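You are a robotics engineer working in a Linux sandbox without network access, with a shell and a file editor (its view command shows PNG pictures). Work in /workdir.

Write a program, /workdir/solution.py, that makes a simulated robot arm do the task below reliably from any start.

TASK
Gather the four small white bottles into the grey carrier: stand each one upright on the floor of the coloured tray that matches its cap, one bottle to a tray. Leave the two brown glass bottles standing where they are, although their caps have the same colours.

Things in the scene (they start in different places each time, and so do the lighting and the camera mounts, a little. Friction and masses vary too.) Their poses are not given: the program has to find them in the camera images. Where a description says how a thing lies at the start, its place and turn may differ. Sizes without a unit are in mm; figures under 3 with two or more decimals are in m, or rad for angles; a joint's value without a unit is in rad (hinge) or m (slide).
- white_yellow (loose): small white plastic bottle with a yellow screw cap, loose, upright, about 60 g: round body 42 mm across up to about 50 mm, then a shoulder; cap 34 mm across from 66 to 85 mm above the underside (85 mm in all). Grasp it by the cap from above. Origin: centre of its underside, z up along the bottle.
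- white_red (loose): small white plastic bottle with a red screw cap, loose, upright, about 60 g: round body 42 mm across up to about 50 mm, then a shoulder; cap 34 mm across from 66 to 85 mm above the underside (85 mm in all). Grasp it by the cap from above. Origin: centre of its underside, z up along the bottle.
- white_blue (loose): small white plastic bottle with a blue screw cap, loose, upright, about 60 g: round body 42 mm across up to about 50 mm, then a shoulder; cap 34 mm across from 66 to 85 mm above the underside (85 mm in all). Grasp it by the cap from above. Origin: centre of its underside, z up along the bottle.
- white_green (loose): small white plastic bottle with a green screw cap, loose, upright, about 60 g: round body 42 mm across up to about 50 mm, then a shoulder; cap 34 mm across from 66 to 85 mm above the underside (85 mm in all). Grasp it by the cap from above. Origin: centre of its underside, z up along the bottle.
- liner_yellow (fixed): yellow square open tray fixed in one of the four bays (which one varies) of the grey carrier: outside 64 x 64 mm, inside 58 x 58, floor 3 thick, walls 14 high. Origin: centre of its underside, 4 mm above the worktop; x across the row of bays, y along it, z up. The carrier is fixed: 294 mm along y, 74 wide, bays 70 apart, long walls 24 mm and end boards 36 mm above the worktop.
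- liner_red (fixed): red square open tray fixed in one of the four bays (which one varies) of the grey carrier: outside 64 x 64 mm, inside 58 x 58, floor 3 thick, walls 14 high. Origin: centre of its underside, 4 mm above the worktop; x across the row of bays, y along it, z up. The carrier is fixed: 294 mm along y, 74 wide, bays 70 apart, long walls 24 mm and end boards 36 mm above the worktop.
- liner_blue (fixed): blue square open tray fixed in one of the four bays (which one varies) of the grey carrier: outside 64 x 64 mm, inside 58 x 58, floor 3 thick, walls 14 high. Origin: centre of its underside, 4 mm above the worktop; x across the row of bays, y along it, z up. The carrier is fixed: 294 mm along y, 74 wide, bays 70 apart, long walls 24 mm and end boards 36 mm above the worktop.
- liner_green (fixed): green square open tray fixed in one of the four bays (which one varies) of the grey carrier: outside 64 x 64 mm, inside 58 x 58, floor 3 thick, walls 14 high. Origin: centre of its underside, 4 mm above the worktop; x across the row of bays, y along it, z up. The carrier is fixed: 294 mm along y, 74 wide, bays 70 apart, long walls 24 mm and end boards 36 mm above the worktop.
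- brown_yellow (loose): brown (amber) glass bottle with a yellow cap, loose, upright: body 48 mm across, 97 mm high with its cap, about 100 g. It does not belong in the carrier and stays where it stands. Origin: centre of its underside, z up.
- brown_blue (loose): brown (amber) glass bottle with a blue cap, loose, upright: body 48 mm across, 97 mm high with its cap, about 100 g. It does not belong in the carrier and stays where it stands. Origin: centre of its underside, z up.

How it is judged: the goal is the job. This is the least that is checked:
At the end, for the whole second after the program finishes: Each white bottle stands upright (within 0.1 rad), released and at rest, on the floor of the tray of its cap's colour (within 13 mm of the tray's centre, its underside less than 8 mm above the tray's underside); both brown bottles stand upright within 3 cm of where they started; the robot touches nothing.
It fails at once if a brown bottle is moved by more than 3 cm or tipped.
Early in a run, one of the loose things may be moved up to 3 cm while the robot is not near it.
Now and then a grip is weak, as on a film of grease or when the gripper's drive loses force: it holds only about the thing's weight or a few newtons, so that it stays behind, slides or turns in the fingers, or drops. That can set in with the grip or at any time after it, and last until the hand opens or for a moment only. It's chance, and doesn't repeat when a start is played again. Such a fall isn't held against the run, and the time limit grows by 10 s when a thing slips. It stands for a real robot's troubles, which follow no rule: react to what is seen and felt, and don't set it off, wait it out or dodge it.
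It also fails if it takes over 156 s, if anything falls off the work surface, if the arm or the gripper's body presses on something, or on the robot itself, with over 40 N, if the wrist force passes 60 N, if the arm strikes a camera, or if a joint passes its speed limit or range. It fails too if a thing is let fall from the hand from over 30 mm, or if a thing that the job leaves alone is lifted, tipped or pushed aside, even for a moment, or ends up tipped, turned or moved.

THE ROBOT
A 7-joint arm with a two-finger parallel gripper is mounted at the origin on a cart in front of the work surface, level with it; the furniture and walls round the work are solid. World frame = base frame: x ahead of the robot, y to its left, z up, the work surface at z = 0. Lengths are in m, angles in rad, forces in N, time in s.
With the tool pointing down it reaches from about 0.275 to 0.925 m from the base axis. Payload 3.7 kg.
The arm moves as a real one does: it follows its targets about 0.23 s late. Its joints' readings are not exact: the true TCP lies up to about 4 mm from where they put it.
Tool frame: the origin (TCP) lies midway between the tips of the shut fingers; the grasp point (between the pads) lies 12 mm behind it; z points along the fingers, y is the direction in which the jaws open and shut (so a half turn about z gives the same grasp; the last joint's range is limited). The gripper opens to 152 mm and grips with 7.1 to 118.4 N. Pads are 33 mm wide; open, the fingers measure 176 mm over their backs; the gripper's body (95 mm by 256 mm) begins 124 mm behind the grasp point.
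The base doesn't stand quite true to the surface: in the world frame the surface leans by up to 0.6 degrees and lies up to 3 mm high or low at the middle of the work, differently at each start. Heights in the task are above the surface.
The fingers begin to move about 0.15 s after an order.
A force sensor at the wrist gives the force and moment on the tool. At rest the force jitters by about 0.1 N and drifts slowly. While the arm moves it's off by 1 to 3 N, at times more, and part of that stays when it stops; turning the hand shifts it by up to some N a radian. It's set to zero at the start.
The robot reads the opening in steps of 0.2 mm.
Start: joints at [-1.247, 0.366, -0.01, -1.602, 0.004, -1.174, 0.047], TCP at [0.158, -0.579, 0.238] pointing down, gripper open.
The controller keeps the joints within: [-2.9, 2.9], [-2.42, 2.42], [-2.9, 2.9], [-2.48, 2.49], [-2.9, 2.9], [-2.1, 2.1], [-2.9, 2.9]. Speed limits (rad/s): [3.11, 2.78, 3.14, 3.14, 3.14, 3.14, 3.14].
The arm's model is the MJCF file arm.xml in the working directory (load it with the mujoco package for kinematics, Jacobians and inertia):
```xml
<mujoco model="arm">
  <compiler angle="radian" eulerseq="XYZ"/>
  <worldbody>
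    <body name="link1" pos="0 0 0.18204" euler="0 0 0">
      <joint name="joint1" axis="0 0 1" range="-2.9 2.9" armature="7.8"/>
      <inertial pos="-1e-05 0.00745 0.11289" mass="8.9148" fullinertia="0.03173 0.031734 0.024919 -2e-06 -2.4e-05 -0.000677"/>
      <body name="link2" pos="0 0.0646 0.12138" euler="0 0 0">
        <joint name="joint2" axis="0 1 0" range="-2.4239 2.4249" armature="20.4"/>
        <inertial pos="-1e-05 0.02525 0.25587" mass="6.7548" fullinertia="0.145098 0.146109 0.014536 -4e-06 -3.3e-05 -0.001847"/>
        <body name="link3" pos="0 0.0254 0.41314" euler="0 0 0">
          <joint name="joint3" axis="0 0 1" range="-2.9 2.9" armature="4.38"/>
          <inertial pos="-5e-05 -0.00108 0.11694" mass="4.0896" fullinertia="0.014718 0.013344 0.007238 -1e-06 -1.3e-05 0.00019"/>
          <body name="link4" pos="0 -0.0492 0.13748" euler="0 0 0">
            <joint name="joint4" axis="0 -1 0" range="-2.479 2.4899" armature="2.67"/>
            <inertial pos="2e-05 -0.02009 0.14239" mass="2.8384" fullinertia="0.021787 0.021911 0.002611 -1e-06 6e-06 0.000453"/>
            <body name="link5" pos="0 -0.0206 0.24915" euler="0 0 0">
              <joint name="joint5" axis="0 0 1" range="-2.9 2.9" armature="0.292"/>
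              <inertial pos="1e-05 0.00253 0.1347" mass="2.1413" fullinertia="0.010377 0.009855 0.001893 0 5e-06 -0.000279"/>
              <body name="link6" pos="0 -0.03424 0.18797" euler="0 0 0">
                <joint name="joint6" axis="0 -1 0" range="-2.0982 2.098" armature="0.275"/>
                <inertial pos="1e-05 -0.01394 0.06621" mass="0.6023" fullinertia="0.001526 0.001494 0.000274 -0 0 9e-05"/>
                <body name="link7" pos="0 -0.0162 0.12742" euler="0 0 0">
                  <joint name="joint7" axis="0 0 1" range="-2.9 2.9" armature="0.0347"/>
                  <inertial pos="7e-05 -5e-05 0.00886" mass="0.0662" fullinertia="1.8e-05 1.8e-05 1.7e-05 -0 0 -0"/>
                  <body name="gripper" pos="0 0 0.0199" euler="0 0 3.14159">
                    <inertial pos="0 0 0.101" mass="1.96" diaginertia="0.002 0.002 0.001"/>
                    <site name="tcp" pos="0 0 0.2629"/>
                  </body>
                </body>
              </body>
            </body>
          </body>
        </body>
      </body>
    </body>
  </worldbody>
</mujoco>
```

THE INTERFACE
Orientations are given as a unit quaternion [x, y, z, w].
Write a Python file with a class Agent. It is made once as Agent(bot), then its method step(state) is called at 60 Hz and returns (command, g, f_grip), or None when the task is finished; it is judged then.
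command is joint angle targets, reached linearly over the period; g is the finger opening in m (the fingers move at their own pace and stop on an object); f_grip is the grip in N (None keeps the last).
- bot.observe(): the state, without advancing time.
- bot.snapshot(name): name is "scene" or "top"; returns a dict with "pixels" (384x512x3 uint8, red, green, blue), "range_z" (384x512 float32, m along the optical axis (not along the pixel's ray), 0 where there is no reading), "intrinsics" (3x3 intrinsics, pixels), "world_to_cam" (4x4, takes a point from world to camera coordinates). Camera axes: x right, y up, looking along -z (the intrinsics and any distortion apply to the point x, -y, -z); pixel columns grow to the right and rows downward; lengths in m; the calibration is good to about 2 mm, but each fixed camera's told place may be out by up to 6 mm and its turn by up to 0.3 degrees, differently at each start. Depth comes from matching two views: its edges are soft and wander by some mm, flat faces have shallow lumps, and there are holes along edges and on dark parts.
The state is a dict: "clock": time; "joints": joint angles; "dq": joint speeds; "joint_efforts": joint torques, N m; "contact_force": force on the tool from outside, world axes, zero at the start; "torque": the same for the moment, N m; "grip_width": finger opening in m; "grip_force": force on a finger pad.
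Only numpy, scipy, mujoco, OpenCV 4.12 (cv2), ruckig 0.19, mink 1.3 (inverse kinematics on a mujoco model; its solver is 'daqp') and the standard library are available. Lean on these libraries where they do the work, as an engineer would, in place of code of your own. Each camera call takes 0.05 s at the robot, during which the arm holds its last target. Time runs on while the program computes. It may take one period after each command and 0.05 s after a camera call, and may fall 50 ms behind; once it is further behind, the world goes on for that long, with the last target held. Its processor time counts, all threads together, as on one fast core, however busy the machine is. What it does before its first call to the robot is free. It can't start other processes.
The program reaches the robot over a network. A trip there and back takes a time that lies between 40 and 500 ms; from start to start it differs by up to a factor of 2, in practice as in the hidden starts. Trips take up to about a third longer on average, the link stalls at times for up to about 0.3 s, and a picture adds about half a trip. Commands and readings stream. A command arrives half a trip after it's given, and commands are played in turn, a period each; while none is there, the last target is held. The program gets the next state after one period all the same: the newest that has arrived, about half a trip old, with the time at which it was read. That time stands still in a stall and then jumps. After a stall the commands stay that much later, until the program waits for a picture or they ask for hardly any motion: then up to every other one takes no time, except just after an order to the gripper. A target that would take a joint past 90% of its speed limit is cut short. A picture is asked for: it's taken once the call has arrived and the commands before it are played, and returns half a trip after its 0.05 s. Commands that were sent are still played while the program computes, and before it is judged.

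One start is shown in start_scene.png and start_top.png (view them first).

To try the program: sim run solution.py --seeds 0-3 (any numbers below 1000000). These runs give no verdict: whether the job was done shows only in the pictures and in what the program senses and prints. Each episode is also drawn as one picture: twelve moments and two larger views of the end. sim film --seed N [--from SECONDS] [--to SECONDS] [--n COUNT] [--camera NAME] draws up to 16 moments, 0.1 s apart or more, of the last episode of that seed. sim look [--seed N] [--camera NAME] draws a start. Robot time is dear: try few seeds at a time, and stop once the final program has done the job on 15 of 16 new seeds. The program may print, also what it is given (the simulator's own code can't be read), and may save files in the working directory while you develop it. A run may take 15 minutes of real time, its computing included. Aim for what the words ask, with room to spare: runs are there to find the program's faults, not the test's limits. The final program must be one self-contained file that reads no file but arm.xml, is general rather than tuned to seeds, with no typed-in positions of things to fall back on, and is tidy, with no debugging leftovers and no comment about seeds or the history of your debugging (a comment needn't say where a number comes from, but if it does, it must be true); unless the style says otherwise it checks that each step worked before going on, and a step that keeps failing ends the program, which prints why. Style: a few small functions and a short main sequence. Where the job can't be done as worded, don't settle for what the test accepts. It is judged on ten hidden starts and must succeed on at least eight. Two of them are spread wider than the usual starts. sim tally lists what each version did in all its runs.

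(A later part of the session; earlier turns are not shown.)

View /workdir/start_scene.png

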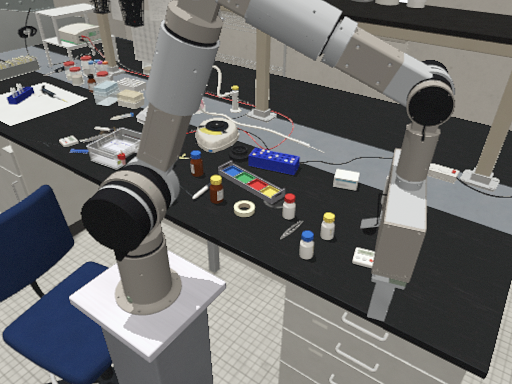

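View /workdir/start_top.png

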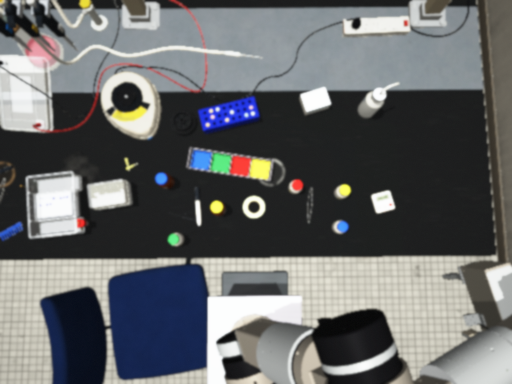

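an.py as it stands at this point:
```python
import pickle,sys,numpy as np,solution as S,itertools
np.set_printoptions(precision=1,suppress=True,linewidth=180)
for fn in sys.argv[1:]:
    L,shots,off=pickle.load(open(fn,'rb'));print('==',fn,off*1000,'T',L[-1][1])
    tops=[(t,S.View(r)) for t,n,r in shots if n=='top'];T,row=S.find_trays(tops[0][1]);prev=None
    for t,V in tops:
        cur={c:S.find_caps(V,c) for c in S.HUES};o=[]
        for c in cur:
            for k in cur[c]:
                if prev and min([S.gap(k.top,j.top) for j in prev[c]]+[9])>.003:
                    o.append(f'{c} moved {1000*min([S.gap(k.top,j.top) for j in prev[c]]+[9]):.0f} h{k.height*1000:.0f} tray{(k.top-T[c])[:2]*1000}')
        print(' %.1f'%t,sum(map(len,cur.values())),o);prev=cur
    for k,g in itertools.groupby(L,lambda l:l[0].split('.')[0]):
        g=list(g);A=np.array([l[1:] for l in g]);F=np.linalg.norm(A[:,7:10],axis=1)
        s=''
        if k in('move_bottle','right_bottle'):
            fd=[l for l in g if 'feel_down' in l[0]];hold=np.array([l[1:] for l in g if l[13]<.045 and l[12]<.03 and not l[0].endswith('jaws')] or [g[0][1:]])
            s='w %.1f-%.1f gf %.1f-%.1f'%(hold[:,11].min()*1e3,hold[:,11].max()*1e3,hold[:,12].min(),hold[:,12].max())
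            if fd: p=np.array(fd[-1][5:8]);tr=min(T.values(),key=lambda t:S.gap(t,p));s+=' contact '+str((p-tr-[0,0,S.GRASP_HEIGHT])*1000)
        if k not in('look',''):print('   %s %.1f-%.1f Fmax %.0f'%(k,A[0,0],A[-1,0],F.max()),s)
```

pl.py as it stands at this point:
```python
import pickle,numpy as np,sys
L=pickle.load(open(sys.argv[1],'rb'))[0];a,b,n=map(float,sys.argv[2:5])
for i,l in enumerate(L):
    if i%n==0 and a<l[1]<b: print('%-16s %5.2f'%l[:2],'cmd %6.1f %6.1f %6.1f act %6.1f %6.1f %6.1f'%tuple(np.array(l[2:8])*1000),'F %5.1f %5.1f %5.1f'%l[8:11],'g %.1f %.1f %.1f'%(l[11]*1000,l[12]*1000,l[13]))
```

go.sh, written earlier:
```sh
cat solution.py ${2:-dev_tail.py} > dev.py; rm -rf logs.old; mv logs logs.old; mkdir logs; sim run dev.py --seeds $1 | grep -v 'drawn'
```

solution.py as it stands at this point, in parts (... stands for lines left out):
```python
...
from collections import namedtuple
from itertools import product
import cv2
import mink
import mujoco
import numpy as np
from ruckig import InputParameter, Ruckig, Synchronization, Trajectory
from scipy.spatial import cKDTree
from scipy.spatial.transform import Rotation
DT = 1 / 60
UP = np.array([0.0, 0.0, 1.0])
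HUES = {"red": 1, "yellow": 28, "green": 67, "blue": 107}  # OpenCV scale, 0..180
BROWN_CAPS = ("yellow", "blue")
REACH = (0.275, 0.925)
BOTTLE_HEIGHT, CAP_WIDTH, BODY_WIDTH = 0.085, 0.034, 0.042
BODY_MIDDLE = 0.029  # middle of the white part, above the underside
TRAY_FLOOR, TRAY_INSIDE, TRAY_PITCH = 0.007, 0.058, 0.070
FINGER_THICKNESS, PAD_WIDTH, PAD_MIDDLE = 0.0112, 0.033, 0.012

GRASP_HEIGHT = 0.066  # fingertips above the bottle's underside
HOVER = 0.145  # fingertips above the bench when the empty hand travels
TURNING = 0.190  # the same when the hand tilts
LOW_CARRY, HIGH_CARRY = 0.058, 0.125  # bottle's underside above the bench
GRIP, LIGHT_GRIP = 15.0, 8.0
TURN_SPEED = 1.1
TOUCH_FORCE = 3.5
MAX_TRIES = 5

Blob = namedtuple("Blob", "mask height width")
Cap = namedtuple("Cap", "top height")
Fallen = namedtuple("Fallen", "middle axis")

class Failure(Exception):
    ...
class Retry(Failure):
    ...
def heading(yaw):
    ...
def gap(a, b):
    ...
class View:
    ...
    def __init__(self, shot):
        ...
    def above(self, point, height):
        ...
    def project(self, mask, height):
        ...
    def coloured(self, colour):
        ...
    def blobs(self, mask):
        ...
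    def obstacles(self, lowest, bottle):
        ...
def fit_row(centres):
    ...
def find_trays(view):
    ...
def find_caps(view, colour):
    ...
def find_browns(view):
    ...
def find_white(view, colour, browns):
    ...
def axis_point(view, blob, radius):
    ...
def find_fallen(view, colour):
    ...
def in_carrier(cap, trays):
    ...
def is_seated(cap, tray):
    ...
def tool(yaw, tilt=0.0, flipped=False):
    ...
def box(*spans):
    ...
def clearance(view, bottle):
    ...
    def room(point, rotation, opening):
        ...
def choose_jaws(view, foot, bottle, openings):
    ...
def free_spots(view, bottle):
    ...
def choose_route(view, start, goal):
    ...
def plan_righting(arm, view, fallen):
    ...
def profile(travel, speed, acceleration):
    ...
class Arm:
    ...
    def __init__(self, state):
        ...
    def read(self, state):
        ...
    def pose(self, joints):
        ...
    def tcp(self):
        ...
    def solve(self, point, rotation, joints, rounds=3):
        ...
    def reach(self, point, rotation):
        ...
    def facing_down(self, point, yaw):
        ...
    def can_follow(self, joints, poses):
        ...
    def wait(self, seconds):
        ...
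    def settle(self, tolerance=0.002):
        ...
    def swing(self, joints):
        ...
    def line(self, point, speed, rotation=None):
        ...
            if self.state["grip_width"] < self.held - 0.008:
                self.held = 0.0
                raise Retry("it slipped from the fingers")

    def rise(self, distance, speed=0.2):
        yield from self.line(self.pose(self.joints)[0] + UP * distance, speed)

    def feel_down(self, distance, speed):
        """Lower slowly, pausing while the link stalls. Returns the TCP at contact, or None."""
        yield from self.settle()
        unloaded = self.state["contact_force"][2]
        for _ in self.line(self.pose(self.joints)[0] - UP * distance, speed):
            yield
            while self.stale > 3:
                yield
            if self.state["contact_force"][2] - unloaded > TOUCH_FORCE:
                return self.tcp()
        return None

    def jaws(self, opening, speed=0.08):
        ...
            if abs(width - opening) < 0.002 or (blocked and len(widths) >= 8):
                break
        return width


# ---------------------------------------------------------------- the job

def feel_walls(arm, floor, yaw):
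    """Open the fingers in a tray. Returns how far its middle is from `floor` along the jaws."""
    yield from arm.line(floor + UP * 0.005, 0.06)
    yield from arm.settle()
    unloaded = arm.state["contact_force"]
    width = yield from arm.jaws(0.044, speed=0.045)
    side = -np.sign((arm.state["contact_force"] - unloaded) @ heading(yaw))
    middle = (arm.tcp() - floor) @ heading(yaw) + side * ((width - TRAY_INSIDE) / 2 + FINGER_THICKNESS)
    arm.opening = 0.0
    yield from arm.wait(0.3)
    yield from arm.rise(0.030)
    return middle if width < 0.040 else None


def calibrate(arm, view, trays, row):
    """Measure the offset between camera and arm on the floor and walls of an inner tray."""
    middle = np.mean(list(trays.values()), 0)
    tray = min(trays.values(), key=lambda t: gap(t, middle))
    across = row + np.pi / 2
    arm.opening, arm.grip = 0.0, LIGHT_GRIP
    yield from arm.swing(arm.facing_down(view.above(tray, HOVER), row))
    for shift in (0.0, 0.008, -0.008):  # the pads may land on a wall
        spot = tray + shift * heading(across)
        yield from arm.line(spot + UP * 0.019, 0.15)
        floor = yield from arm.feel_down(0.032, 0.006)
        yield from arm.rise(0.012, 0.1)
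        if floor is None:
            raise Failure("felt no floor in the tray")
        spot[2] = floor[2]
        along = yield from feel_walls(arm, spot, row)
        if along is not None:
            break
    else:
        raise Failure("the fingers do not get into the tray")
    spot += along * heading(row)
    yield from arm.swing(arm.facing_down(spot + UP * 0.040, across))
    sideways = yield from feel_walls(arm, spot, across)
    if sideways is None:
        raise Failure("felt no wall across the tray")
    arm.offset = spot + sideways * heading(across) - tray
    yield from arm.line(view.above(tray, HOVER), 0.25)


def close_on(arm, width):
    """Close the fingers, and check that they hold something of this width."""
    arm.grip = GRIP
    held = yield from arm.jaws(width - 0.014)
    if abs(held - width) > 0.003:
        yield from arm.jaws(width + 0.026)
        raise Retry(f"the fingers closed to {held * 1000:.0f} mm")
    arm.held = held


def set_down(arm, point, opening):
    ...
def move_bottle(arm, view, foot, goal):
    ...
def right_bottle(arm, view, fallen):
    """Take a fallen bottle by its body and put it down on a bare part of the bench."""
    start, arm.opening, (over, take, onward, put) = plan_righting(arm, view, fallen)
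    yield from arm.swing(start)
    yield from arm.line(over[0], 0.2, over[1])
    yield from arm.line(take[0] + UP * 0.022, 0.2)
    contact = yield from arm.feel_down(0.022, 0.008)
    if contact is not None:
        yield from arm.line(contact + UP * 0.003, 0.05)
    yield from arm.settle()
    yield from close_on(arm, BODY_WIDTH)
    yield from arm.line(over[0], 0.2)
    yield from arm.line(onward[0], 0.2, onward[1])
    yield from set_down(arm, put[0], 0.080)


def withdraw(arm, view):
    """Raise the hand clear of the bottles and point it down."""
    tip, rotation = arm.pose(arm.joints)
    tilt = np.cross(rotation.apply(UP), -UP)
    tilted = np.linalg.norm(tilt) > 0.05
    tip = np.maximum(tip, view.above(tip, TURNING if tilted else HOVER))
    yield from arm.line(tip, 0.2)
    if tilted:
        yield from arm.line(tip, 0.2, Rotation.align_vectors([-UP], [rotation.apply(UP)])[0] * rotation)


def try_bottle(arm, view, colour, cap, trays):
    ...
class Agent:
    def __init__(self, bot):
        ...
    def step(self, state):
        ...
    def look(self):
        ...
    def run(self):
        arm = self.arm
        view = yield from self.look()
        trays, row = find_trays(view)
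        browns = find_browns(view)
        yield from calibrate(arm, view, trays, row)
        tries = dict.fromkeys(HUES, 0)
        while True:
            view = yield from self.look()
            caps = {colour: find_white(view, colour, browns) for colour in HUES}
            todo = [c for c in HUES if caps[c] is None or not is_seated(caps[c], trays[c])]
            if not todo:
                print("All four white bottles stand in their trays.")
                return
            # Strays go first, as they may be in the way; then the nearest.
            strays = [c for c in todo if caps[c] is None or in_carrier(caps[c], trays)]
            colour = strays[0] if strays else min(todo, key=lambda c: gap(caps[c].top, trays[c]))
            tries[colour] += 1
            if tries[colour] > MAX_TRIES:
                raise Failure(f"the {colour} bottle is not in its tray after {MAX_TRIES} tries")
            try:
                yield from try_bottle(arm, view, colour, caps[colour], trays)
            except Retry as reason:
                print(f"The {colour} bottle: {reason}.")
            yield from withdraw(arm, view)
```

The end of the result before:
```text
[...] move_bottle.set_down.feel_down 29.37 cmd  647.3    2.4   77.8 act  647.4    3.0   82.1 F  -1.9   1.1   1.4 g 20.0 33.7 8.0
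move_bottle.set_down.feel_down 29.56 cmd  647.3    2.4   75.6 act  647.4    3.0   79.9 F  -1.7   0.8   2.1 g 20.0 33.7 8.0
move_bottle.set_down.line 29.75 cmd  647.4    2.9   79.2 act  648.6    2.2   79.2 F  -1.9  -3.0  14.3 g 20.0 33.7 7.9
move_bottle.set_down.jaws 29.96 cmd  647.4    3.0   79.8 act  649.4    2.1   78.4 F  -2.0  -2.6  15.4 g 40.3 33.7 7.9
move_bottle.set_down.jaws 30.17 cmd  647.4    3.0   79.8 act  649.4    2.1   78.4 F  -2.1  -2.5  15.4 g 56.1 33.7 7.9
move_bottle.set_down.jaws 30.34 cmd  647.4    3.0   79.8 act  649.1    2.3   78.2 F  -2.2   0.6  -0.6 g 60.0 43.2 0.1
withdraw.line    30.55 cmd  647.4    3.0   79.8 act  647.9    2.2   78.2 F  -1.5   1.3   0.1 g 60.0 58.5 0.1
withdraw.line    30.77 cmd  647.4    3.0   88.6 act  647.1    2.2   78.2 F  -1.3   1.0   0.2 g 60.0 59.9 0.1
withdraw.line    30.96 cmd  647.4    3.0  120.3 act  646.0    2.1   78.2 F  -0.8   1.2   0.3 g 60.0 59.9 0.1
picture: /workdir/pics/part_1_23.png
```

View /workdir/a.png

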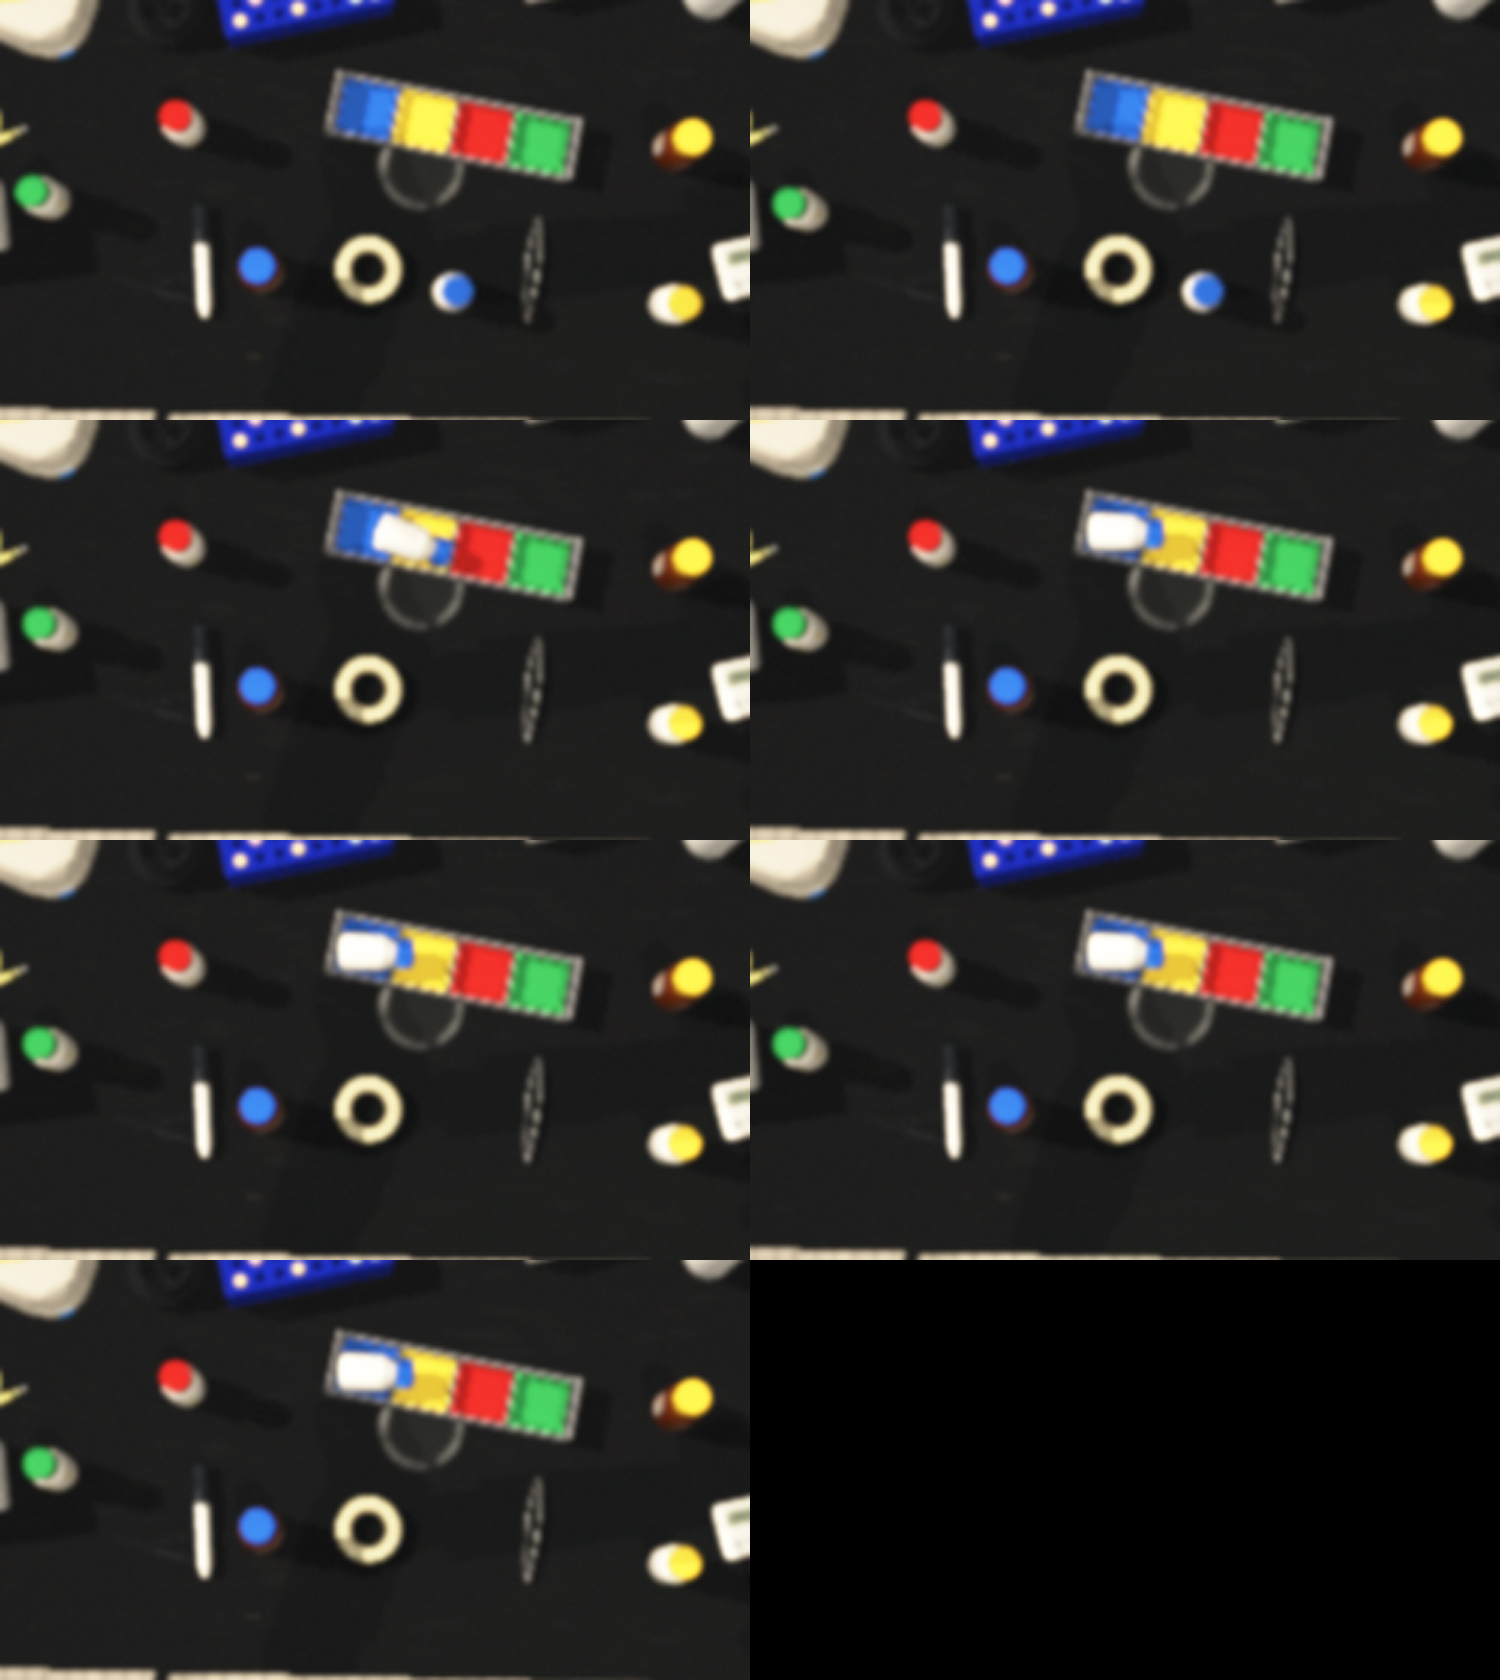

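```bash
cd /workdir; python - <<'E'
s=open('solution.py').read()
def between(a,b,new):
    global s
    i=s.index(a);j=s.index(b,i) if b else len(s);s=s[:i]+new+s[j:]
def rep(a,b):
    global s
    assert s.count(a)==1,a
    s=s.replace(a,b)
between("    def rise(","    def feel_down",'''    def back_off(self):
        """Lift well out of contact: joint friction swallows a move of a few millimetres."""
        yield from self.line(self.pose(self.joints)[0] + UP * 0.030, 0.2)
        yield from self.settle(0.006)

''')
between("def feel_walls","def close_on",'''def feel_walls(arm, floor, yaw):
    """Open the fingers in a tray: its middle's distance from `floor` along the jaws, or None."""
    yield from arm.line(floor + UP * 0.006, 0.06)
    yield from arm.settle()
    before = arm.state
    width = yield from arm.jaws(0.044, speed=0.045)
    side = -np.sign((arm.state["contact_force"] - before["contact_force"]) @ heading(yaw))
    middle = (arm.tcp() - floor) @ heading(yaw) + side * ((width - TRAY_INSIDE) / 2 + FINGER_THICKNESS)
    arm.opening = 0.0
    yield from arm.wait(0.2)
    yield from arm.back_off()
    was_free, met_wall = before["grip_force"] < 1.0, width < 0.040
    return middle if was_free and met_wall else None


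def calibrate(arm, view, trays, row):
    """Measure the offset between camera and arm on the floor and walls of an inner tray."""
    middle = np.mean(list(trays.values()), 0)
    tray = min(trays.values(), key=lambda t: gap(t, middle))
    across = row + np.pi / 2
    arm.opening, arm.grip = 0.0, LIGHT_GRIP
    for shift in (0.0, 0.008, -0.008):  # the pads may land on a wall
        spot = tray + shift * heading(across)
        yield from arm.swing(arm.facing_down(view.above(spot, HOVER), row))
        yield from arm.settle(0.030)
        yield from arm.line(spot + UP * 0.019, 0.2)
        floor = yield from arm.feel_down(0.034, 0.005)
        yield from arm.back_off()
        if floor is None:
            raise Failure("felt no floor in the tray")
        spot[2] = floor[2]
        along = yield from feel_walls(arm, spot, row)
        if along is None:
            continue
        spot += along * heading(row)
        yield from arm.swing(arm.facing_down(spot + UP * 0.036, across))
        sideways = yield from feel_walls(arm, spot, across)
        if sideways is not None:
            arm.offset = spot + sideways * heading(across) - tray
            return
    raise Failure("could not feel the walls of the tray")


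''')
rep('''        yield from arm.line(contact + UP * 0.003, 0.05)
''','''        yield from arm.back_off()
        yield from arm.line(contact + UP * 0.003, 0.05)
''')
rep('''        yield from calibrate(arm, view, trays, row)
''','''        yield from calibrate(arm, view, trays, row)
        yield from withdraw(arm, view)
''')
rep('''    tilt = np.cross(rotation.apply(UP), -UP)
    tilted = np.linalg.norm(tilt) > 0.05
''','''    tilted = rotation.apply(UP)[2] > -np.cos(0.05)
''')
rep("TOUCH_FORCE = 3.5","TOUCH_FORCE = 3.0")
open('solution.py','w').write(s)
E
python - <<'E'
import pickle,glob,itertools,numpy as np
o=[]
for fn in glob.glob('/workdir/logs/*'):
    L=pickle.load(open(fn,'rb'))[0]
    for k,g in itertools.groupby(L,lambda l:l[0]):
        if k.endswith('feel_down'):
            F=np.array([l[10] for l in g])
            if len(F)>100:o.append(round((F[:-50]-F[0]).max(),1))
print(sorted(o))
E
sed -i 's/s.grips>=2/s.grips>=1/' drop_tail.py; sh go.sh 23-26 drop_tail.py; python an.py logs/* | grep -v withdraw
```

```text
[np.float64(0.0), np.float64(0.0), np.float64(0.0), np.float64(0.0), np.float64(0.1), np.float64(0.2), np.float64(0.2), np.float64(0.4), np.float64(0.4), np.float64(0.5), np.float64(0.6), np.float64(0.7), np.float64(0.7), np.float64(0.7), np.float64(0.7), np.float64(0.7), np.float64(0.7), np.float64(0.8), np.float64(0.9), np.float64(0.9), np.float64(1.0), np.float64(1.0), np.float64(1.1), np.float64(1.1), np.float64(1.2), np.float64(1.6), np.float64(1.7)]
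seed 23: ran (82.73 s, 1.11 s of it while the program computed)
  peaks (forces smoothed over 0.04 s; joint_speed as a share of its limit): {'wrist_N': 33.34, 'joint_speed': 0.54}
  printed:
    staged drop 0.072 26.0167
    The blue bottle: it slipped from the fingers.
    The blue bottle has fallen over.
    The blue bottle: the fingers closed to 52 mm.
    The blue bottle has fallen over.
    The blue bottle: the fingers closed to 52 mm.
    The blue bottle has fallen over.
    The blue bottle: the fingers closed to 51 mm.
    The blue bottle has fallen over.
    The blue bottle: the fingers closed to 59 mm.
    Giving up: the blue bottle is not in its tray after 5 tries.
    logs/7827911831.pkl offset [0.7 2.2 0.6]
seed 24: ran (137.57 s, 1.19 s of it while the program computed)
  peaks (forces smoothed over 0.04 s; joint_speed as a share of its limit): {'wrist_N': 19.97, 'joint_speed': 0.62}
  printed:
    staged drop 0.032 26.8833
    The green bottle: it slipped from the fingers.
    The green bottle has fallen over.
    The green bottle has fallen over.
    All four white bottles stand in their trays.
    logs/7969857851.pkl offset [  6.8 -10.3   0.5]
seed 25: ran (139.72 s, 1.07 s of it while the program computed)
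  peaks (forces smoothed over 0.04 s; joint_speed as a share of its limit): {'wrist_N': 54.56, 'joint_speed': 0.61}
  printed:
    staged drop 0.044 26.1167
    The yellow bottle: it slipped from the fingers.
    The yellow bottle has fallen over.
    The yellow bottle has fallen over.
    The yellow bottle: felt nothing firm under it.
    All four white bottles stand in their trays.
    logs/7973298233.pkl offset [ 6.5 -1.6  3.2]
seed 26: ran (114.39 s, 0.98 s of it while the program computed)
  peaks (forces smoothed over 0.04 s; joint_speed as a share of its limit): {'wrist_N': 19.47, 'joint_speed': 0.62}
  printed:
    staged drop 0.052 26.175
    The blue bottle: it slipped from the fingers.
    The blue bottle has fallen over.
    All four white bottles stand in their trays.
    logs/7947045291.pkl offset [ 8.8 -5.5 -2.8]
4 run
== logs/7827911831.pkl [0.7 2.2 0.6] T 81.075
 0.0 6 []
 19.5 6 ['green moved 17 h86 tray[-94. 575.]']
 29.2 5 []
 42.4 5 []
 55.9 5 []
 69.5 5 []
 81.1 5 []
   calibrate 0.0-16.9 Fmax 34 
   move_bottle 19.5-26.9 Fmax 5 w 0.5-29.1 gf 0.0-0.0
   right_bottle 29.2-38.2 Fmax 33 w 20.0-27.7 gf 0.0-0.0 contact [-125.5  164.5  -55.8]
   right_bottle 42.4-51.7 Fmax 33 w 68.1-68.1 gf 0.0-0.0 contact [-125.6  164.   -56.2]
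   right_bottle 55.9-65.1 Fmax 31 w 68.1-68.1 gf 0.0-0.0 contact [-124.6  166.4  -55.1]
   right_bottle 69.5-78.0 Fmax 35 w 68.1-68.1 gf 0.0-0.0 contact [-120.4  172.2  -63.4]
== logs/7947045291.pkl [ 8.8 -5.5 -2.8] T 112.6917
 0.0 6 []
 20.1 6 ['red moved 27 h82 tray[ -89.6 -417.9]']
 29.3 5 []
 52.0 6 ['blue moved 267 h85 tray[-211.5  -60.9]']
 66.3 6 ['green moved 146 h90 tray[1.2 1.9]']
 81.1 6 ['blue moved 221 h90 tray[-0.7  4.5]']
 96.3 6 ['yellow moved 218 h92 tray[-0.4 -0.1]']
 112.7 6 ['red moved 429 h91 tray[-2.4  1.9]']
   calibrate 0.0-17.3 Fmax 18 
   move_bottle 20.1-27.1 Fmax 7 w 0.5-26.7 gf 0.0-0.0
   right_bottle 29.3-48.1 Fmax 20 w 20.0-29.1 gf 0.0-0.0 contact [-219.6  -77.   -41.4]
   move_bottle 52.0-63.7 Fmax 19 w 80.0-80.0 gf 0.0-0.0 contact [ 0.  -0.1  0.8]
   move_bottle 66.3-78.6 Fmax 19 w 59.9-59.9 gf 0.0-0.0 contact [0.1 0.8 0.3]
   move_bottle 81.1-93.5 Fmax 20 w 59.9-59.9 gf 0.0-0.0 contact [-0.   0.   0.6]
   move_bottle 96.3-110.0 Fmax 19 w 59.9-59.9 gf 0.0-0.0 contact [ 0.  -0.1 -0.7]
== logs/7969857851.pkl [  6.8 -10.3   0.5] T 135.6917
 0.0 6 []
 19.9 6 ['yellow moved 24 h83 tray[ -74.2 -140.3]']
 30.1 5 []
 51.0 5 []
 73.8 6 ['green moved 9000 h87 tray[-278.7 -276.2]']
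 88.4 6 ['yellow moved 158 h92 tray[-4.4  1.8]']
 104.2 6 ['blue moved 184 h91 tray[-1.   0.7]']
 120.7 6 ['green moved 389 h91 tray[-4.6  0.2]']
 135.7 6 ['red moved 413 h93 tray[-1.5  3.3]']
   calibrate 0.0-17.1 Fmax 21 
   move_bottle 19.9-27.7 Fmax 7 w 0.5-28.6 gf 0.0-0.0
   right_bottle 30.1-47.7 Fmax 12 w 20.0-29.1 gf 0.0-0.0 contact [-235.8  -19.2  -61.1]
   right_bottle 51.0-69.9 Fmax 17 w 80.0-80.0 gf 0.0-0.0 contact [-277.9 -131.4  -49.4]
   move_bottle 73.8-85.9 Fmax 19 w 80.0-80.0 gf 0.0-0.0 contact [-0.   0.2 -0.2]
   move_bottle 88.4-101.5 Fmax 18 w 59.9-59.9 gf 0.0-0.0 contact [-0.   0.1  0.7]
   move_bottle 104.2-118.1 Fmax 19 w 59.9-59.9 gf 0.0-0.0 contact [-0.  -0.1 -0. ]
   move_bottle 120.7-133.3 Fmax 19 w 59.9-59.9 gf 0.0-0.0 contact [ 0.   0.1 -0.1]
== logs/7973298233.pkl [ 6.5 -1.6  3.2] T 137.875
 0.0 6 []
 19.6 6 ['green moved 25 h85 tray[-100.1  272.4]']
 29.0 5 []
 51.8 5 []
 74.4 6 ['yellow moved 721 h88 tray[-165.8  -96.1]']
 89.0 6 ['yellow moved 193 h91 tray[1.  1.8]']
 105.2 6 ['blue moved 231 h91 tray[1.1 2. ]']
 121.9 6 ['green moved 292 h92 tray[ 3.3 -0.3]']
 137.9 6 ['red moved 362 h91 tray[-0.7  4.1]']
   calibrate 0.0-17.0 Fmax 27 
   move_bottle 19.6-27.0 Fmax 6 w 0.5-29.1 gf 0.0-0.0
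   right_bottle 29.0-48.5 Fmax 55 w 20.0-27.7 gf 0.0-0.0 contact [-103.1 -142.5  -55.2]
   right_bottle 51.8-70.5 Fmax 18 w 80.0-80.0 gf 0.0-0.0 contact [-164.9  -91.   -47.6]
   move_bottle 74.4-86.7 Fmax 18 w 80.0-80.0 gf 0.0-0.0 contact [-0.1 -0.3  1.2]
   move_bottle 89.0-102.6 Fmax 18 w 59.9-59.9 gf 0.0-0.0 contact [ 0.   0.1 -0.3]
   move_bottle 105.2-119.5 Fmax 19 w 59.9-59.9 gf 0.0-0.0 contact [ 0.   0.  -0.1]
   move_bottle 121.9-135.5 Fmax 18 w 59.9-59.9 gf 0.0-0.0 contact [-0.  -0.1  0.8]
```

```bash
cd /workdir; python pl.py logs/7827911831.pkl 32 39 12 | cut -c1-150; echo;  python pl.py logs/7973298233.pkl 32 41 8 | cut -c1-150; python - <<'E'
import pickle,cv2,numpy as np,solution as S
ims=[]
for fn in ['logs/7827911831.pkl','logs/7973298233.pkl']:
    sh=[r for _,n,r in pickle.load(open(fn,'rb'))[1] if n=='top']
    ims.append(np.hstack([cv2.resize(t['pixels'][95:255,130:380,::-1],None,fx=3,fy=3,interpolation=cv2.INTER_CUBIC) for t in sh[2:4]]))
    for c in S.HUES: print(S.find_fallen(S.View(sh[2]),c))
cv2.imwrite('a.png',np.vstack(ims))
E
```

View /workdir/a.png

```text
right_bottle.line 32.12 cmd  522.0  166.5  191.5 act  519.9  163.5  196.1 F  -2.1   2.1   1.0 g 80.0 80.0 0.0
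right_bottle.line 32.32 cmd  522.0  166.5  191.5 act  519.9  166.7  194.2 F  -1.6   1.4   0.4 g 80.0 80.0 0.0
right_bottle.line 32.52 cmd  522.0  166.5  187.2 act  520.2  167.1  190.9 F  -1.8   1.5  -0.5 g 80.0 80.0 0.0
right_bottle.line 32.73 cmd  522.0  166.5  159.1 act  520.1  167.1  191.6 F  -1.6   1.6   0.1 g 80.0 80.0 0.0
right_bottle.line 32.92 cmd  522.0  166.5  119.2 act  520.6  166.9  185.7 F  -3.3  -0.2   1.3 g 80.0 80.0 0.0
right_bottle.line 33.11 cmd  522.0  166.5   79.2 act  524.8  167.5  158.3 F  -2.1   0.6   0.6 g 80.0 80.0 0.0
right_bottle.line 33.33 cmd  522.0  166.5   47.1 act  523.3  166.8  115.2 F  -1.8  -0.2  -0.9 g 80.0 80.0 0.0
right_bottle.line 33.52 cmd  522.0  166.5   39.7 act  523.2  166.8   77.8 F  -1.3   1.4   0.8 g 80.0 80.0 0.0
right_bottle.feel_down.settle 33.71 cmd  522.0  166.5   39.7 act  522.0  166.4   50.2 F  -2.4   1.5  -1.1 g 80.0 80.0 0.0
right_bottle.feel_down 33.92 cmd  522.0  166.5   39.7 act  522.2  166.4   41.6 F  -1.8   1.4   0.0 g 80.0 80.0 0.0
right_bottle.feel_down 34.12 cmd  522.0  166.5   38.3 act  522.4  166.5   40.6 F  -1.8   0.7   0.4 g 80.0 80.0 0.0
right_bottle.feel_down 34.33 cmd  522.0  166.5   36.7 act  522.2  166.4   39.6 F  -2.1   1.1   0.4 g 80.0 80.0 0.0
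right_bottle.feel_down 34.52 cmd  522.0  166.5   35.1 act  522.1  166.4   38.0 F  -1.7   1.4   0.3 g 80.0 80.0 0.0
right_bottle.feel_down 34.72 cmd  522.0  166.5   33.5 act  522.0  166.4   36.5 F  -2.0   1.5   0.2 g 80.0 80.0 0.0
right_bottle.feel_down 34.92 cmd  522.0  166.5   31.9 act  522.0  166.4   34.9 F  -1.9   0.6   0.6 g 80.0 80.0 0.0
right_bottle.feel_down 35.10 cmd  522.0  166.5   30.3 act  522.0  166.4   33.5 F  -1.8   0.8   0.3 g 80.0 80.0 0.0
right_bottle.feel_down 35.33 cmd  522.0  166.5   28.7 act  522.1  166.4   31.7 F  -2.0   0.8   0.3 g 80.0 80.0 0.0
right_bottle.feel_down 35.52 cmd  522.0  166.5   27.1 act  522.0  166.4   30.1 F  -2.1   1.1  -0.2 g 80.0 80.0 0.0
right_bottle.feel_down 35.72 cmd  522.0  166.5   25.5 act  522.0  166.4   28.5 F  -2.0   0.7  -0.5 g 80.0 80.0 0.0
right_bottle.feel_down 35.90 cmd  522.0  166.5   23.9 act  522.0  166.4   27.1 F  -1.9   0.8  -0.1 g 80.0 80.0 0.0
right_bottle.feel_down 36.12 cmd  522.0  166.5   22.3 act  522.0  166.3   25.4 F  -1.5   0.7  -0.2 g 80.0 80.0 0.0
right_bottle.feel_down 36.33 cmd  522.0  166.5   20.7 act  522.0  166.4   23.7 F  -1.8   0.9  -0.0 g 80.0 80.0 0.0
right_bottle.feel_down 36.51 cmd  522.0  166.5   19.1 act  521.8  166.9   22.2 F  -1.9   1.1   0.0 g 80.0 80.0 0.0
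right_bottle.feel_down 36.73 cmd  522.0  166.5   17.7 act  521.8  166.9   20.5 F  -1.7   0.9   0.1 g 80.0 80.0 0.0
right_bottle.close_on.jaws 36.92 cmd  522.0  166.5   17.7 act  521.8  166.8   18.9 F  -1.5   0.7  -0.2 g 73.3 80.0 0.0
right_bottle.close_on.jaws 37.12 cmd  522.0  166.5   17.7 act  521.8  166.8   17.9 F  -2.0   0.5   0.3 g 57.3 80.0 0.0
right_bottle.close_on.jaws 37.24 cmd  522.0  166.5   17.7 act  521.8  166.8   17.7 F  -1.9   0.8   0.1 g 41.3 74.7 0.0
right_bottle.close_on.jaws 37.52 cmd  522.0  166.5   17.7 act  519.8  172.7   17.1 F  -8.8  26.3   6.8 g 28.0 54.7 13.2
right_bottle.close_on.jaws 37.71 cmd  522.0  166.5   17.7 act  519.4  173.9   17.0 F -10.2  30.0   8.8 g 28.0 52.0 15.4
right_bottle.close_on.jaws 37.92 cmd  522.0  166.5   17.7 act  519.3  174.2   17.0 F  -9.6  29.3   9.9 g 57.9 51.5 15.5
right_bottle.close_on.jaws 38.12 cmd  522.0  166.5   17.7 act  519.3  174.2   17.0 F  -9.5  29.3   9.8 g 68.0 51.5 15.5
withdraw.line    38.33 cmd  522.0  166.5   19.9 act  519.3  174.0   17.0 F  -8.5  25.5   9.2 g 68.0 52.0 13.2
withdraw.line    38.52 cmd  522.0  166.5   43.7 act  520.5  171.1   17.1 F  -2.2   0.7   0.2 g 68.0 64.4 0.0
withdraw.line    38.73 cmd  522.0  166.5   83.3 act  521.4  168.5   17.4 F  -1.5   0.6  -0.1 g 68.0 67.9 0.0
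withdraw.line    38.92 cmd  522.0  166.5  123.3 act  519.4  166.5   21.0 F  -1.3   1.9  -1.5 g 68.0 68.1 0.0

right_bottle.line 32.10 cmd  522.2 -169.7   29.7 act  523.1 -170.0  115.8 F  -1.1  -0.3   0.3 g 80.0 80.0 0.0
right_bottle.line 32.25 cmd  522.2 -169.7   27.6 act  523.3 -170.1   87.7 F  -0.1  -0.4   0.3 g 80.0 80.0 0.0
right_bottle.feel_down.settle 32.39 cmd  522.2 -169.7   27.6 act  522.9 -170.1   61.1 F  -0.2  -0.2  -0.3 g 80.0 80.0 0.0
right_bottle.feel_down.settle 32.53 cmd  522.2 -169.7   27.6 act  522.1 -170.4   41.5 F  -0.6  -0.8   0.1 g 80.0 80.0 0.0
right_bottle.feel_down.settle 32.65 cmd  522.2 -169.7   27.6 act  521.9 -170.6   33.1 F  -0.8   0.0  -0.1 g 80.0 80.0 0.0
right_bottle.feel_down.settle 32.79 cmd  522.2 -169.7   27.6 act  522.3 -170.3   29.8 F  -0.0  -0.1   0.8 g 80.0 80.0 0.0
right_bottle.feel_down 32.92 cmd  522.2 -169.7   27.0 act  522.6 -169.9   28.9 F  -0.5  -0.7   0.7 g 80.0 80.0 0.0
right_bottle.feel_down 33.06 cmd  522.2 -169.7   25.9 act  522.8 -169.2   28.3 F  -0.4  -0.1   0.4 g 80.0 80.0 0.0
right_bottle.feel_down 33.19 cmd  522.2 -169.7   24.9 act  522.6 -169.2   27.9 F  -0.3   0.1   0.5 g 80.0 80.0 0.0
right_bottle.feel_down 33.31 cmd  522.2 -169.7   23.8 act  522.6 -169.2   27.3 F  -0.4  -0.2   0.5 g 80.0 80.0 0.0
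right_bottle.feel_down 33.44 cmd  522.2 -169.7   22.7 act  522.5 -169.1   26.3 F  -0.5  -0.2   0.5 g 80.0 80.0 0.0
right_bottle.feel_down 33.59 cmd  522.2 -169.7   21.7 act  522.5 -169.1   25.2 F  -0.2  -0.1   0.6 g 80.0 80.0 0.0
right_bottle.feel_down 33.71 cmd  522.2 -169.7   20.6 act  522.5 -169.1   24.3 F  -0.1  -0.0   0.5 g 80.0 80.0 0.0
right_bottle.feel_down 33.83 cmd  522.2 -169.7   19.5 act  522.4 -169.1   23.3 F  -0.3   0.1   0.7 g 80.0 80.0 0.0
right_bottle.feel_down 33.99 cmd  522.2 -169.7   18.5 act  522.4 -169.1   22.1 F   0.2   0.2   0.7 g 80.0 80.0 0.0
right_bottle.feel_down 34.13 cmd  522.2 -169.7   17.4 act  522.5 -169.1   21.0 F  -0.5   0.3   0.6 g 80.0 80.0 0.0
right_bottle.feel_down 34.26 cmd  522.2 -169.7   16.3 act  522.4 -169.1   20.0 F  -0.0   0.3   0.8 g 80.0 80.0 0.0
right_bottle.feel_down 34.38 cmd  522.2 -169.7   15.3 act  522.5 -169.1   19.0 F  -0.4   0.1   0.9 g 80.0 80.0 0.0
right_bottle.feel_down 34.52 cmd  522.2 -169.7   14.2 act  522.4 -169.1   17.9 F  -0.4   0.1   0.9 g 80.0 80.0 0.0
right_bottle.feel_down 34.66 cmd  522.2 -169.7   13.1 act  522.4 -169.5   16.8 F  -0.0  -0.6   0.7 g 80.0 80.0 0.0
right_bottle.feel_down 34.79 cmd  522.2 -169.7   12.1 act  522.4 -169.4   15.8 F  -0.4  -0.1   0.7 g 80.0 80.0 0.0
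right_bottle.feel_down 34.92 cmd  522.2 -169.7   11.0 act  522.4 -169.4   14.8 F  -0.2   0.1   0.5 g 80.0 80.0 0.0
right_bottle.feel_down 35.07 cmd  522.2 -169.7    9.9 act  522.4 -169.4   13.6 F  -0.3  -0.0   0.7 g 80.0 80.0 0.0
right_bottle.feel_down 35.19 cmd  522.2 -169.7    8.9 act  522.4 -169.4   12.6 F  -0.5   0.1   0.5 g 80.0 80.0 0.0
right_bottle.feel_down 35.32 cmd  522.2 -169.7    7.8 act  522.4 -169.5   11.6 F  -0.4  -0.2   0.1 g 80.0 80.0 0.0
right_bottle.feel_down 35.46 cmd  522.2 -169.7    6.7 act  522.4 -169.4   10.4 F  -0.2   0.2   0.7 g 80.0 80.0 0.0
right_bottle.feel_down 35.59 cmd  522.2 -169.7    5.7 act  522.4 -169.4    9.4 F   0.2  -0.2   0.6 g 80.0 80.0 0.0
right_bottle.back_off.line 35.73 cmd  522.2 -169.7    6.6 act  522.4 -169.4    8.9 F  -1.2   3.0  24.4 g 80.0 80.0 12.0
right_bottle.back_off.line 35.86 cmd  522.2 -169.7   15.8 act  522.4 -169.5    8.9 F  -2.8   4.1  29.5 g 80.0 80.0 14.4
right_bottle.back_off.line 35.98 cmd  522.2 -169.7   29.5 act  522.4 -169.5    8.8 F  -3.6   7.0  54.5 g 80.0 80.0 27.1
right_bottle.back_off.line 36.03 cmd  522.2 -169.7   35.5 act  522.4 -169.4    8.8 F  -3.3   6.8  54.4 g 80.0 80.0 27.0
right_bottle.back_off.settle 36.25 cmd  522.2 -169.7   35.6 act  521.5 -169.2    9.3 F  -1.8  -0.1  -0.6 g 80.0 80.0 0.0
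right_bottle.back_off.settle 36.28 cmd  522.2 -169.7   35.6 act  520.2 -168.8   10.1 F  -0.6  -0.0   0.1 g 80.0 80.0 0.0
right_bottle.back_off.settle 36.52 cmd  522.2 -169.7   35.6 act  517.4 -168.1   20.5 F  -0.9  -0.3   0.4 g 80.0 80.0 0.0
right_bottle.back_off.settle 36.65 cmd  522.2 -169.7   35.6 act  520.5 -169.0   29.1 F  -0.7   0.6   1.0 g 80.0 80.0 0.0
right_bottle.line 36.78 cmd  522.2 -169.7   33.5 act  522.1 -169.4   34.0 F  -0.2   0.2   1.1 g 80.0 80.0 0.0
right_bottle.line 36.92 cmd  522.3 -169.6   27.0 act  522.1 -169.4   35.0 F  -0.2   0.0   0.8 g 80.0 80.0 0.0
right_bottle.line 37.05 cmd  522.3 -169.5   20.4 act  522.2 -169.4   35.1 F  -0.1  -0.1   0.4 g 80.0 80.0 0.0
right_bottle.line 37.17 cmd  522.4 -169.5   13.9 act  522.2 -169.4   35.1 F  -0.3   0.1   0.5 g 80.0 80.0 0.0
right_bottle.line 37.32 cmd  522.4 -169.5   12.0 act  524.6 -170.0   34.8 F  -0.3   0.1   1.4 g 80.0 80.0 0.0
right_bottle.settle 37.46 cmd  522.4 -169.5   12.0 act  528.3 -171.0   28.9 F   0.2  -0.4   1.1 g 80.0 80.0 0.0
right_bottle.settle 37.59 cmd  522.4 -169.5   12.0 act  525.8 -170.4   19.7 F   0.2   0.4   0.1 g 80.0 80.0 0.0
right_bottle.settle 37.73 cmd  522.4 -169.5   12.0 act  523.4 -169.7   14.1 F  -0.6   0.3   0.1 g 80.0 80.0 0.0
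right_bottle.close_on.jaws 37.86 cmd  522.4 -169.5   12.0 act  522.8 -170.1   12.8 F  -0.6   0.2   0.4 g 72.0 80.0 0.0
right_bottle.close_on.jaws 37.98 cmd  522.4 -169.5   12.0 act  522.7 -169.9   12.5 F  -0.1  -0.1   0.3 g 61.3 80.0 0.0
right_bottle.close_on.jaws 37.98 cmd  522.4 -169.5   12.0 act  522.7 -169.9   12.5 F  -0.1  -0.1   0.3 g 50.7 80.0 0.0
right_bottle.close_on.jaws 38.26 cmd  522.4 -169.5   12.0 act  522.3 -169.8   12.1 F  -0.3  -0.2   0.2 g 40.0 72.8 0.0
right_bottle.close_on.jaws 38.38 cmd  522.4 -169.5   12.0 act  522.3 -169.8   12.1 F  -0.4  -0.2   0.3 g 29.3 70.8 0.0
right_bottle.close_on.jaws 38.52 cmd  522.4 -169.5   12.0 act  522.3 -169.8   12.0 F  -0.3  -0.2   0.5 g 28.0 64.2 0.0
right_bottle.close_on.jaws 38.66 cmd  522.4 -169.5   12.0 act  522.2 -169.8   12.0 F  -0.6  -0.4   0.3 g 28.0 53.1 0.0
right_bottle.close_on.jaws 38.79 cmd  522.4 -169.5   12.0 act  522.2 -169.8   12.0 F  -0.8  -0.6   0.5 g 28.0 42.5 0.1
right_bottle.close_on.jaws 38.92 cmd  522.4 -169.5   12.0 act  522.2 -169.8   12.0 F  -0.6  -0.4   0.4 g 28.0 41.3 15.0
right_bottle.line 39.06 cmd  522.4 -169.5   14.2 act  522.2 -169.8   12.0 F  -0.6  -0.4   0.3 g 28.0 41.3 15.0
right_bottle.line 39.18 cmd  522.4 -169.5   27.0 act  522.2 -169.8   12.0 F  -0.6  -0.4   0.3 g 28.0 41.3 15.0
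right_bottle.line 39.33 cmd  522.4 -169.5   50.9 act  522.2 -169.8   12.0 F  -0.5  -0.4   0.4 g 28.0 41.3 15.0
right_bottle.line 39.45 cmd  522.3 -169.5   77.6 act  522.2 -169.8   12.0 F  -0.5  -0.4   0.3 g 28.0 41.3 15.0
right_bottle.line 39.59 cmd  522.3 -169.6  104.2 act  522.2 -169.8   12.0 F  -0.6  -0.4   0.2 g 28.0 41.3 15.0
right_bottle.line 39.73 cmd  522.3 -169.6  130.9 act  516.1 -168.2   15.9 F  -0.6  -0.9  -2.2 g 28.0 41.3 15.0
right_bottle.line 39.86 cmd  522.3 -169.7  157.4 act  516.2 -168.2   36.2 F   0.0  -0.8  -0.9 g 28.0 41.3 15.0
right_bottle.line 39.97 cmd  522.2 -169.7  178.5 act  518.2 -168.7   57.1 F   0.1  -0.5   0.7 g 28.0 41.3 15.0
right_bottle.line 40.12 cmd  522.2 -169.7  187.6 act  518.6 -168.8   86.3 F  -0.3   0.5  -0.7 g 28.0 41.3 15.0
right_bottle.line 40.25 cmd  522.2 -169.7  188.3 act  518.8 -168.9  112.6 F  -0.0   0.2  -1.3 g 28.0 41.3 15.0
right_bottle.line 40.37 cmd  522.5 -172.5  188.3 act  519.0 -168.9  135.7 F  -0.5  -0.8  -0.8 g 28.0 41.3 15.0
right_bottle.line 40.51 cmd  523.4 -183.1  188.4 act  519.5 -169.0  160.9 F  -1.1  -0.6  -0.4 g 28.0 41.3 15.0
right_bottle.line 40.66 cmd  524.9 -199.9  188.4 act  520.4 -169.3  178.1 F  -0.6  -0.1   0.0 g 28.0 41.3 15.0
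right_bottle.line 40.79 cmd  526.4 -217.5  188.5 act  521.3 -169.5  184.4 F  -0.7   0.1  -0.8 g 28.0 41.3 15.0
right_bottle.line 40.93 cmd  528.0 -235.2  188.5 act  522.7 -171.1  187.7 F  -0.7   1.4  -1.2 g 28.0 41.3 15.0
None
None
None
Fallen(middle=array([0.52265534, 0.16668252, 0.01922689]), axis=array([0.95559681, 0.29399432, 0.02005211]))
None
Fallen(middle=array([ 0.52653488, -0.17382308,  0.01831358]), axis=array([-0.71775906,  0.68724427, -0.11188048]))
None
None
```

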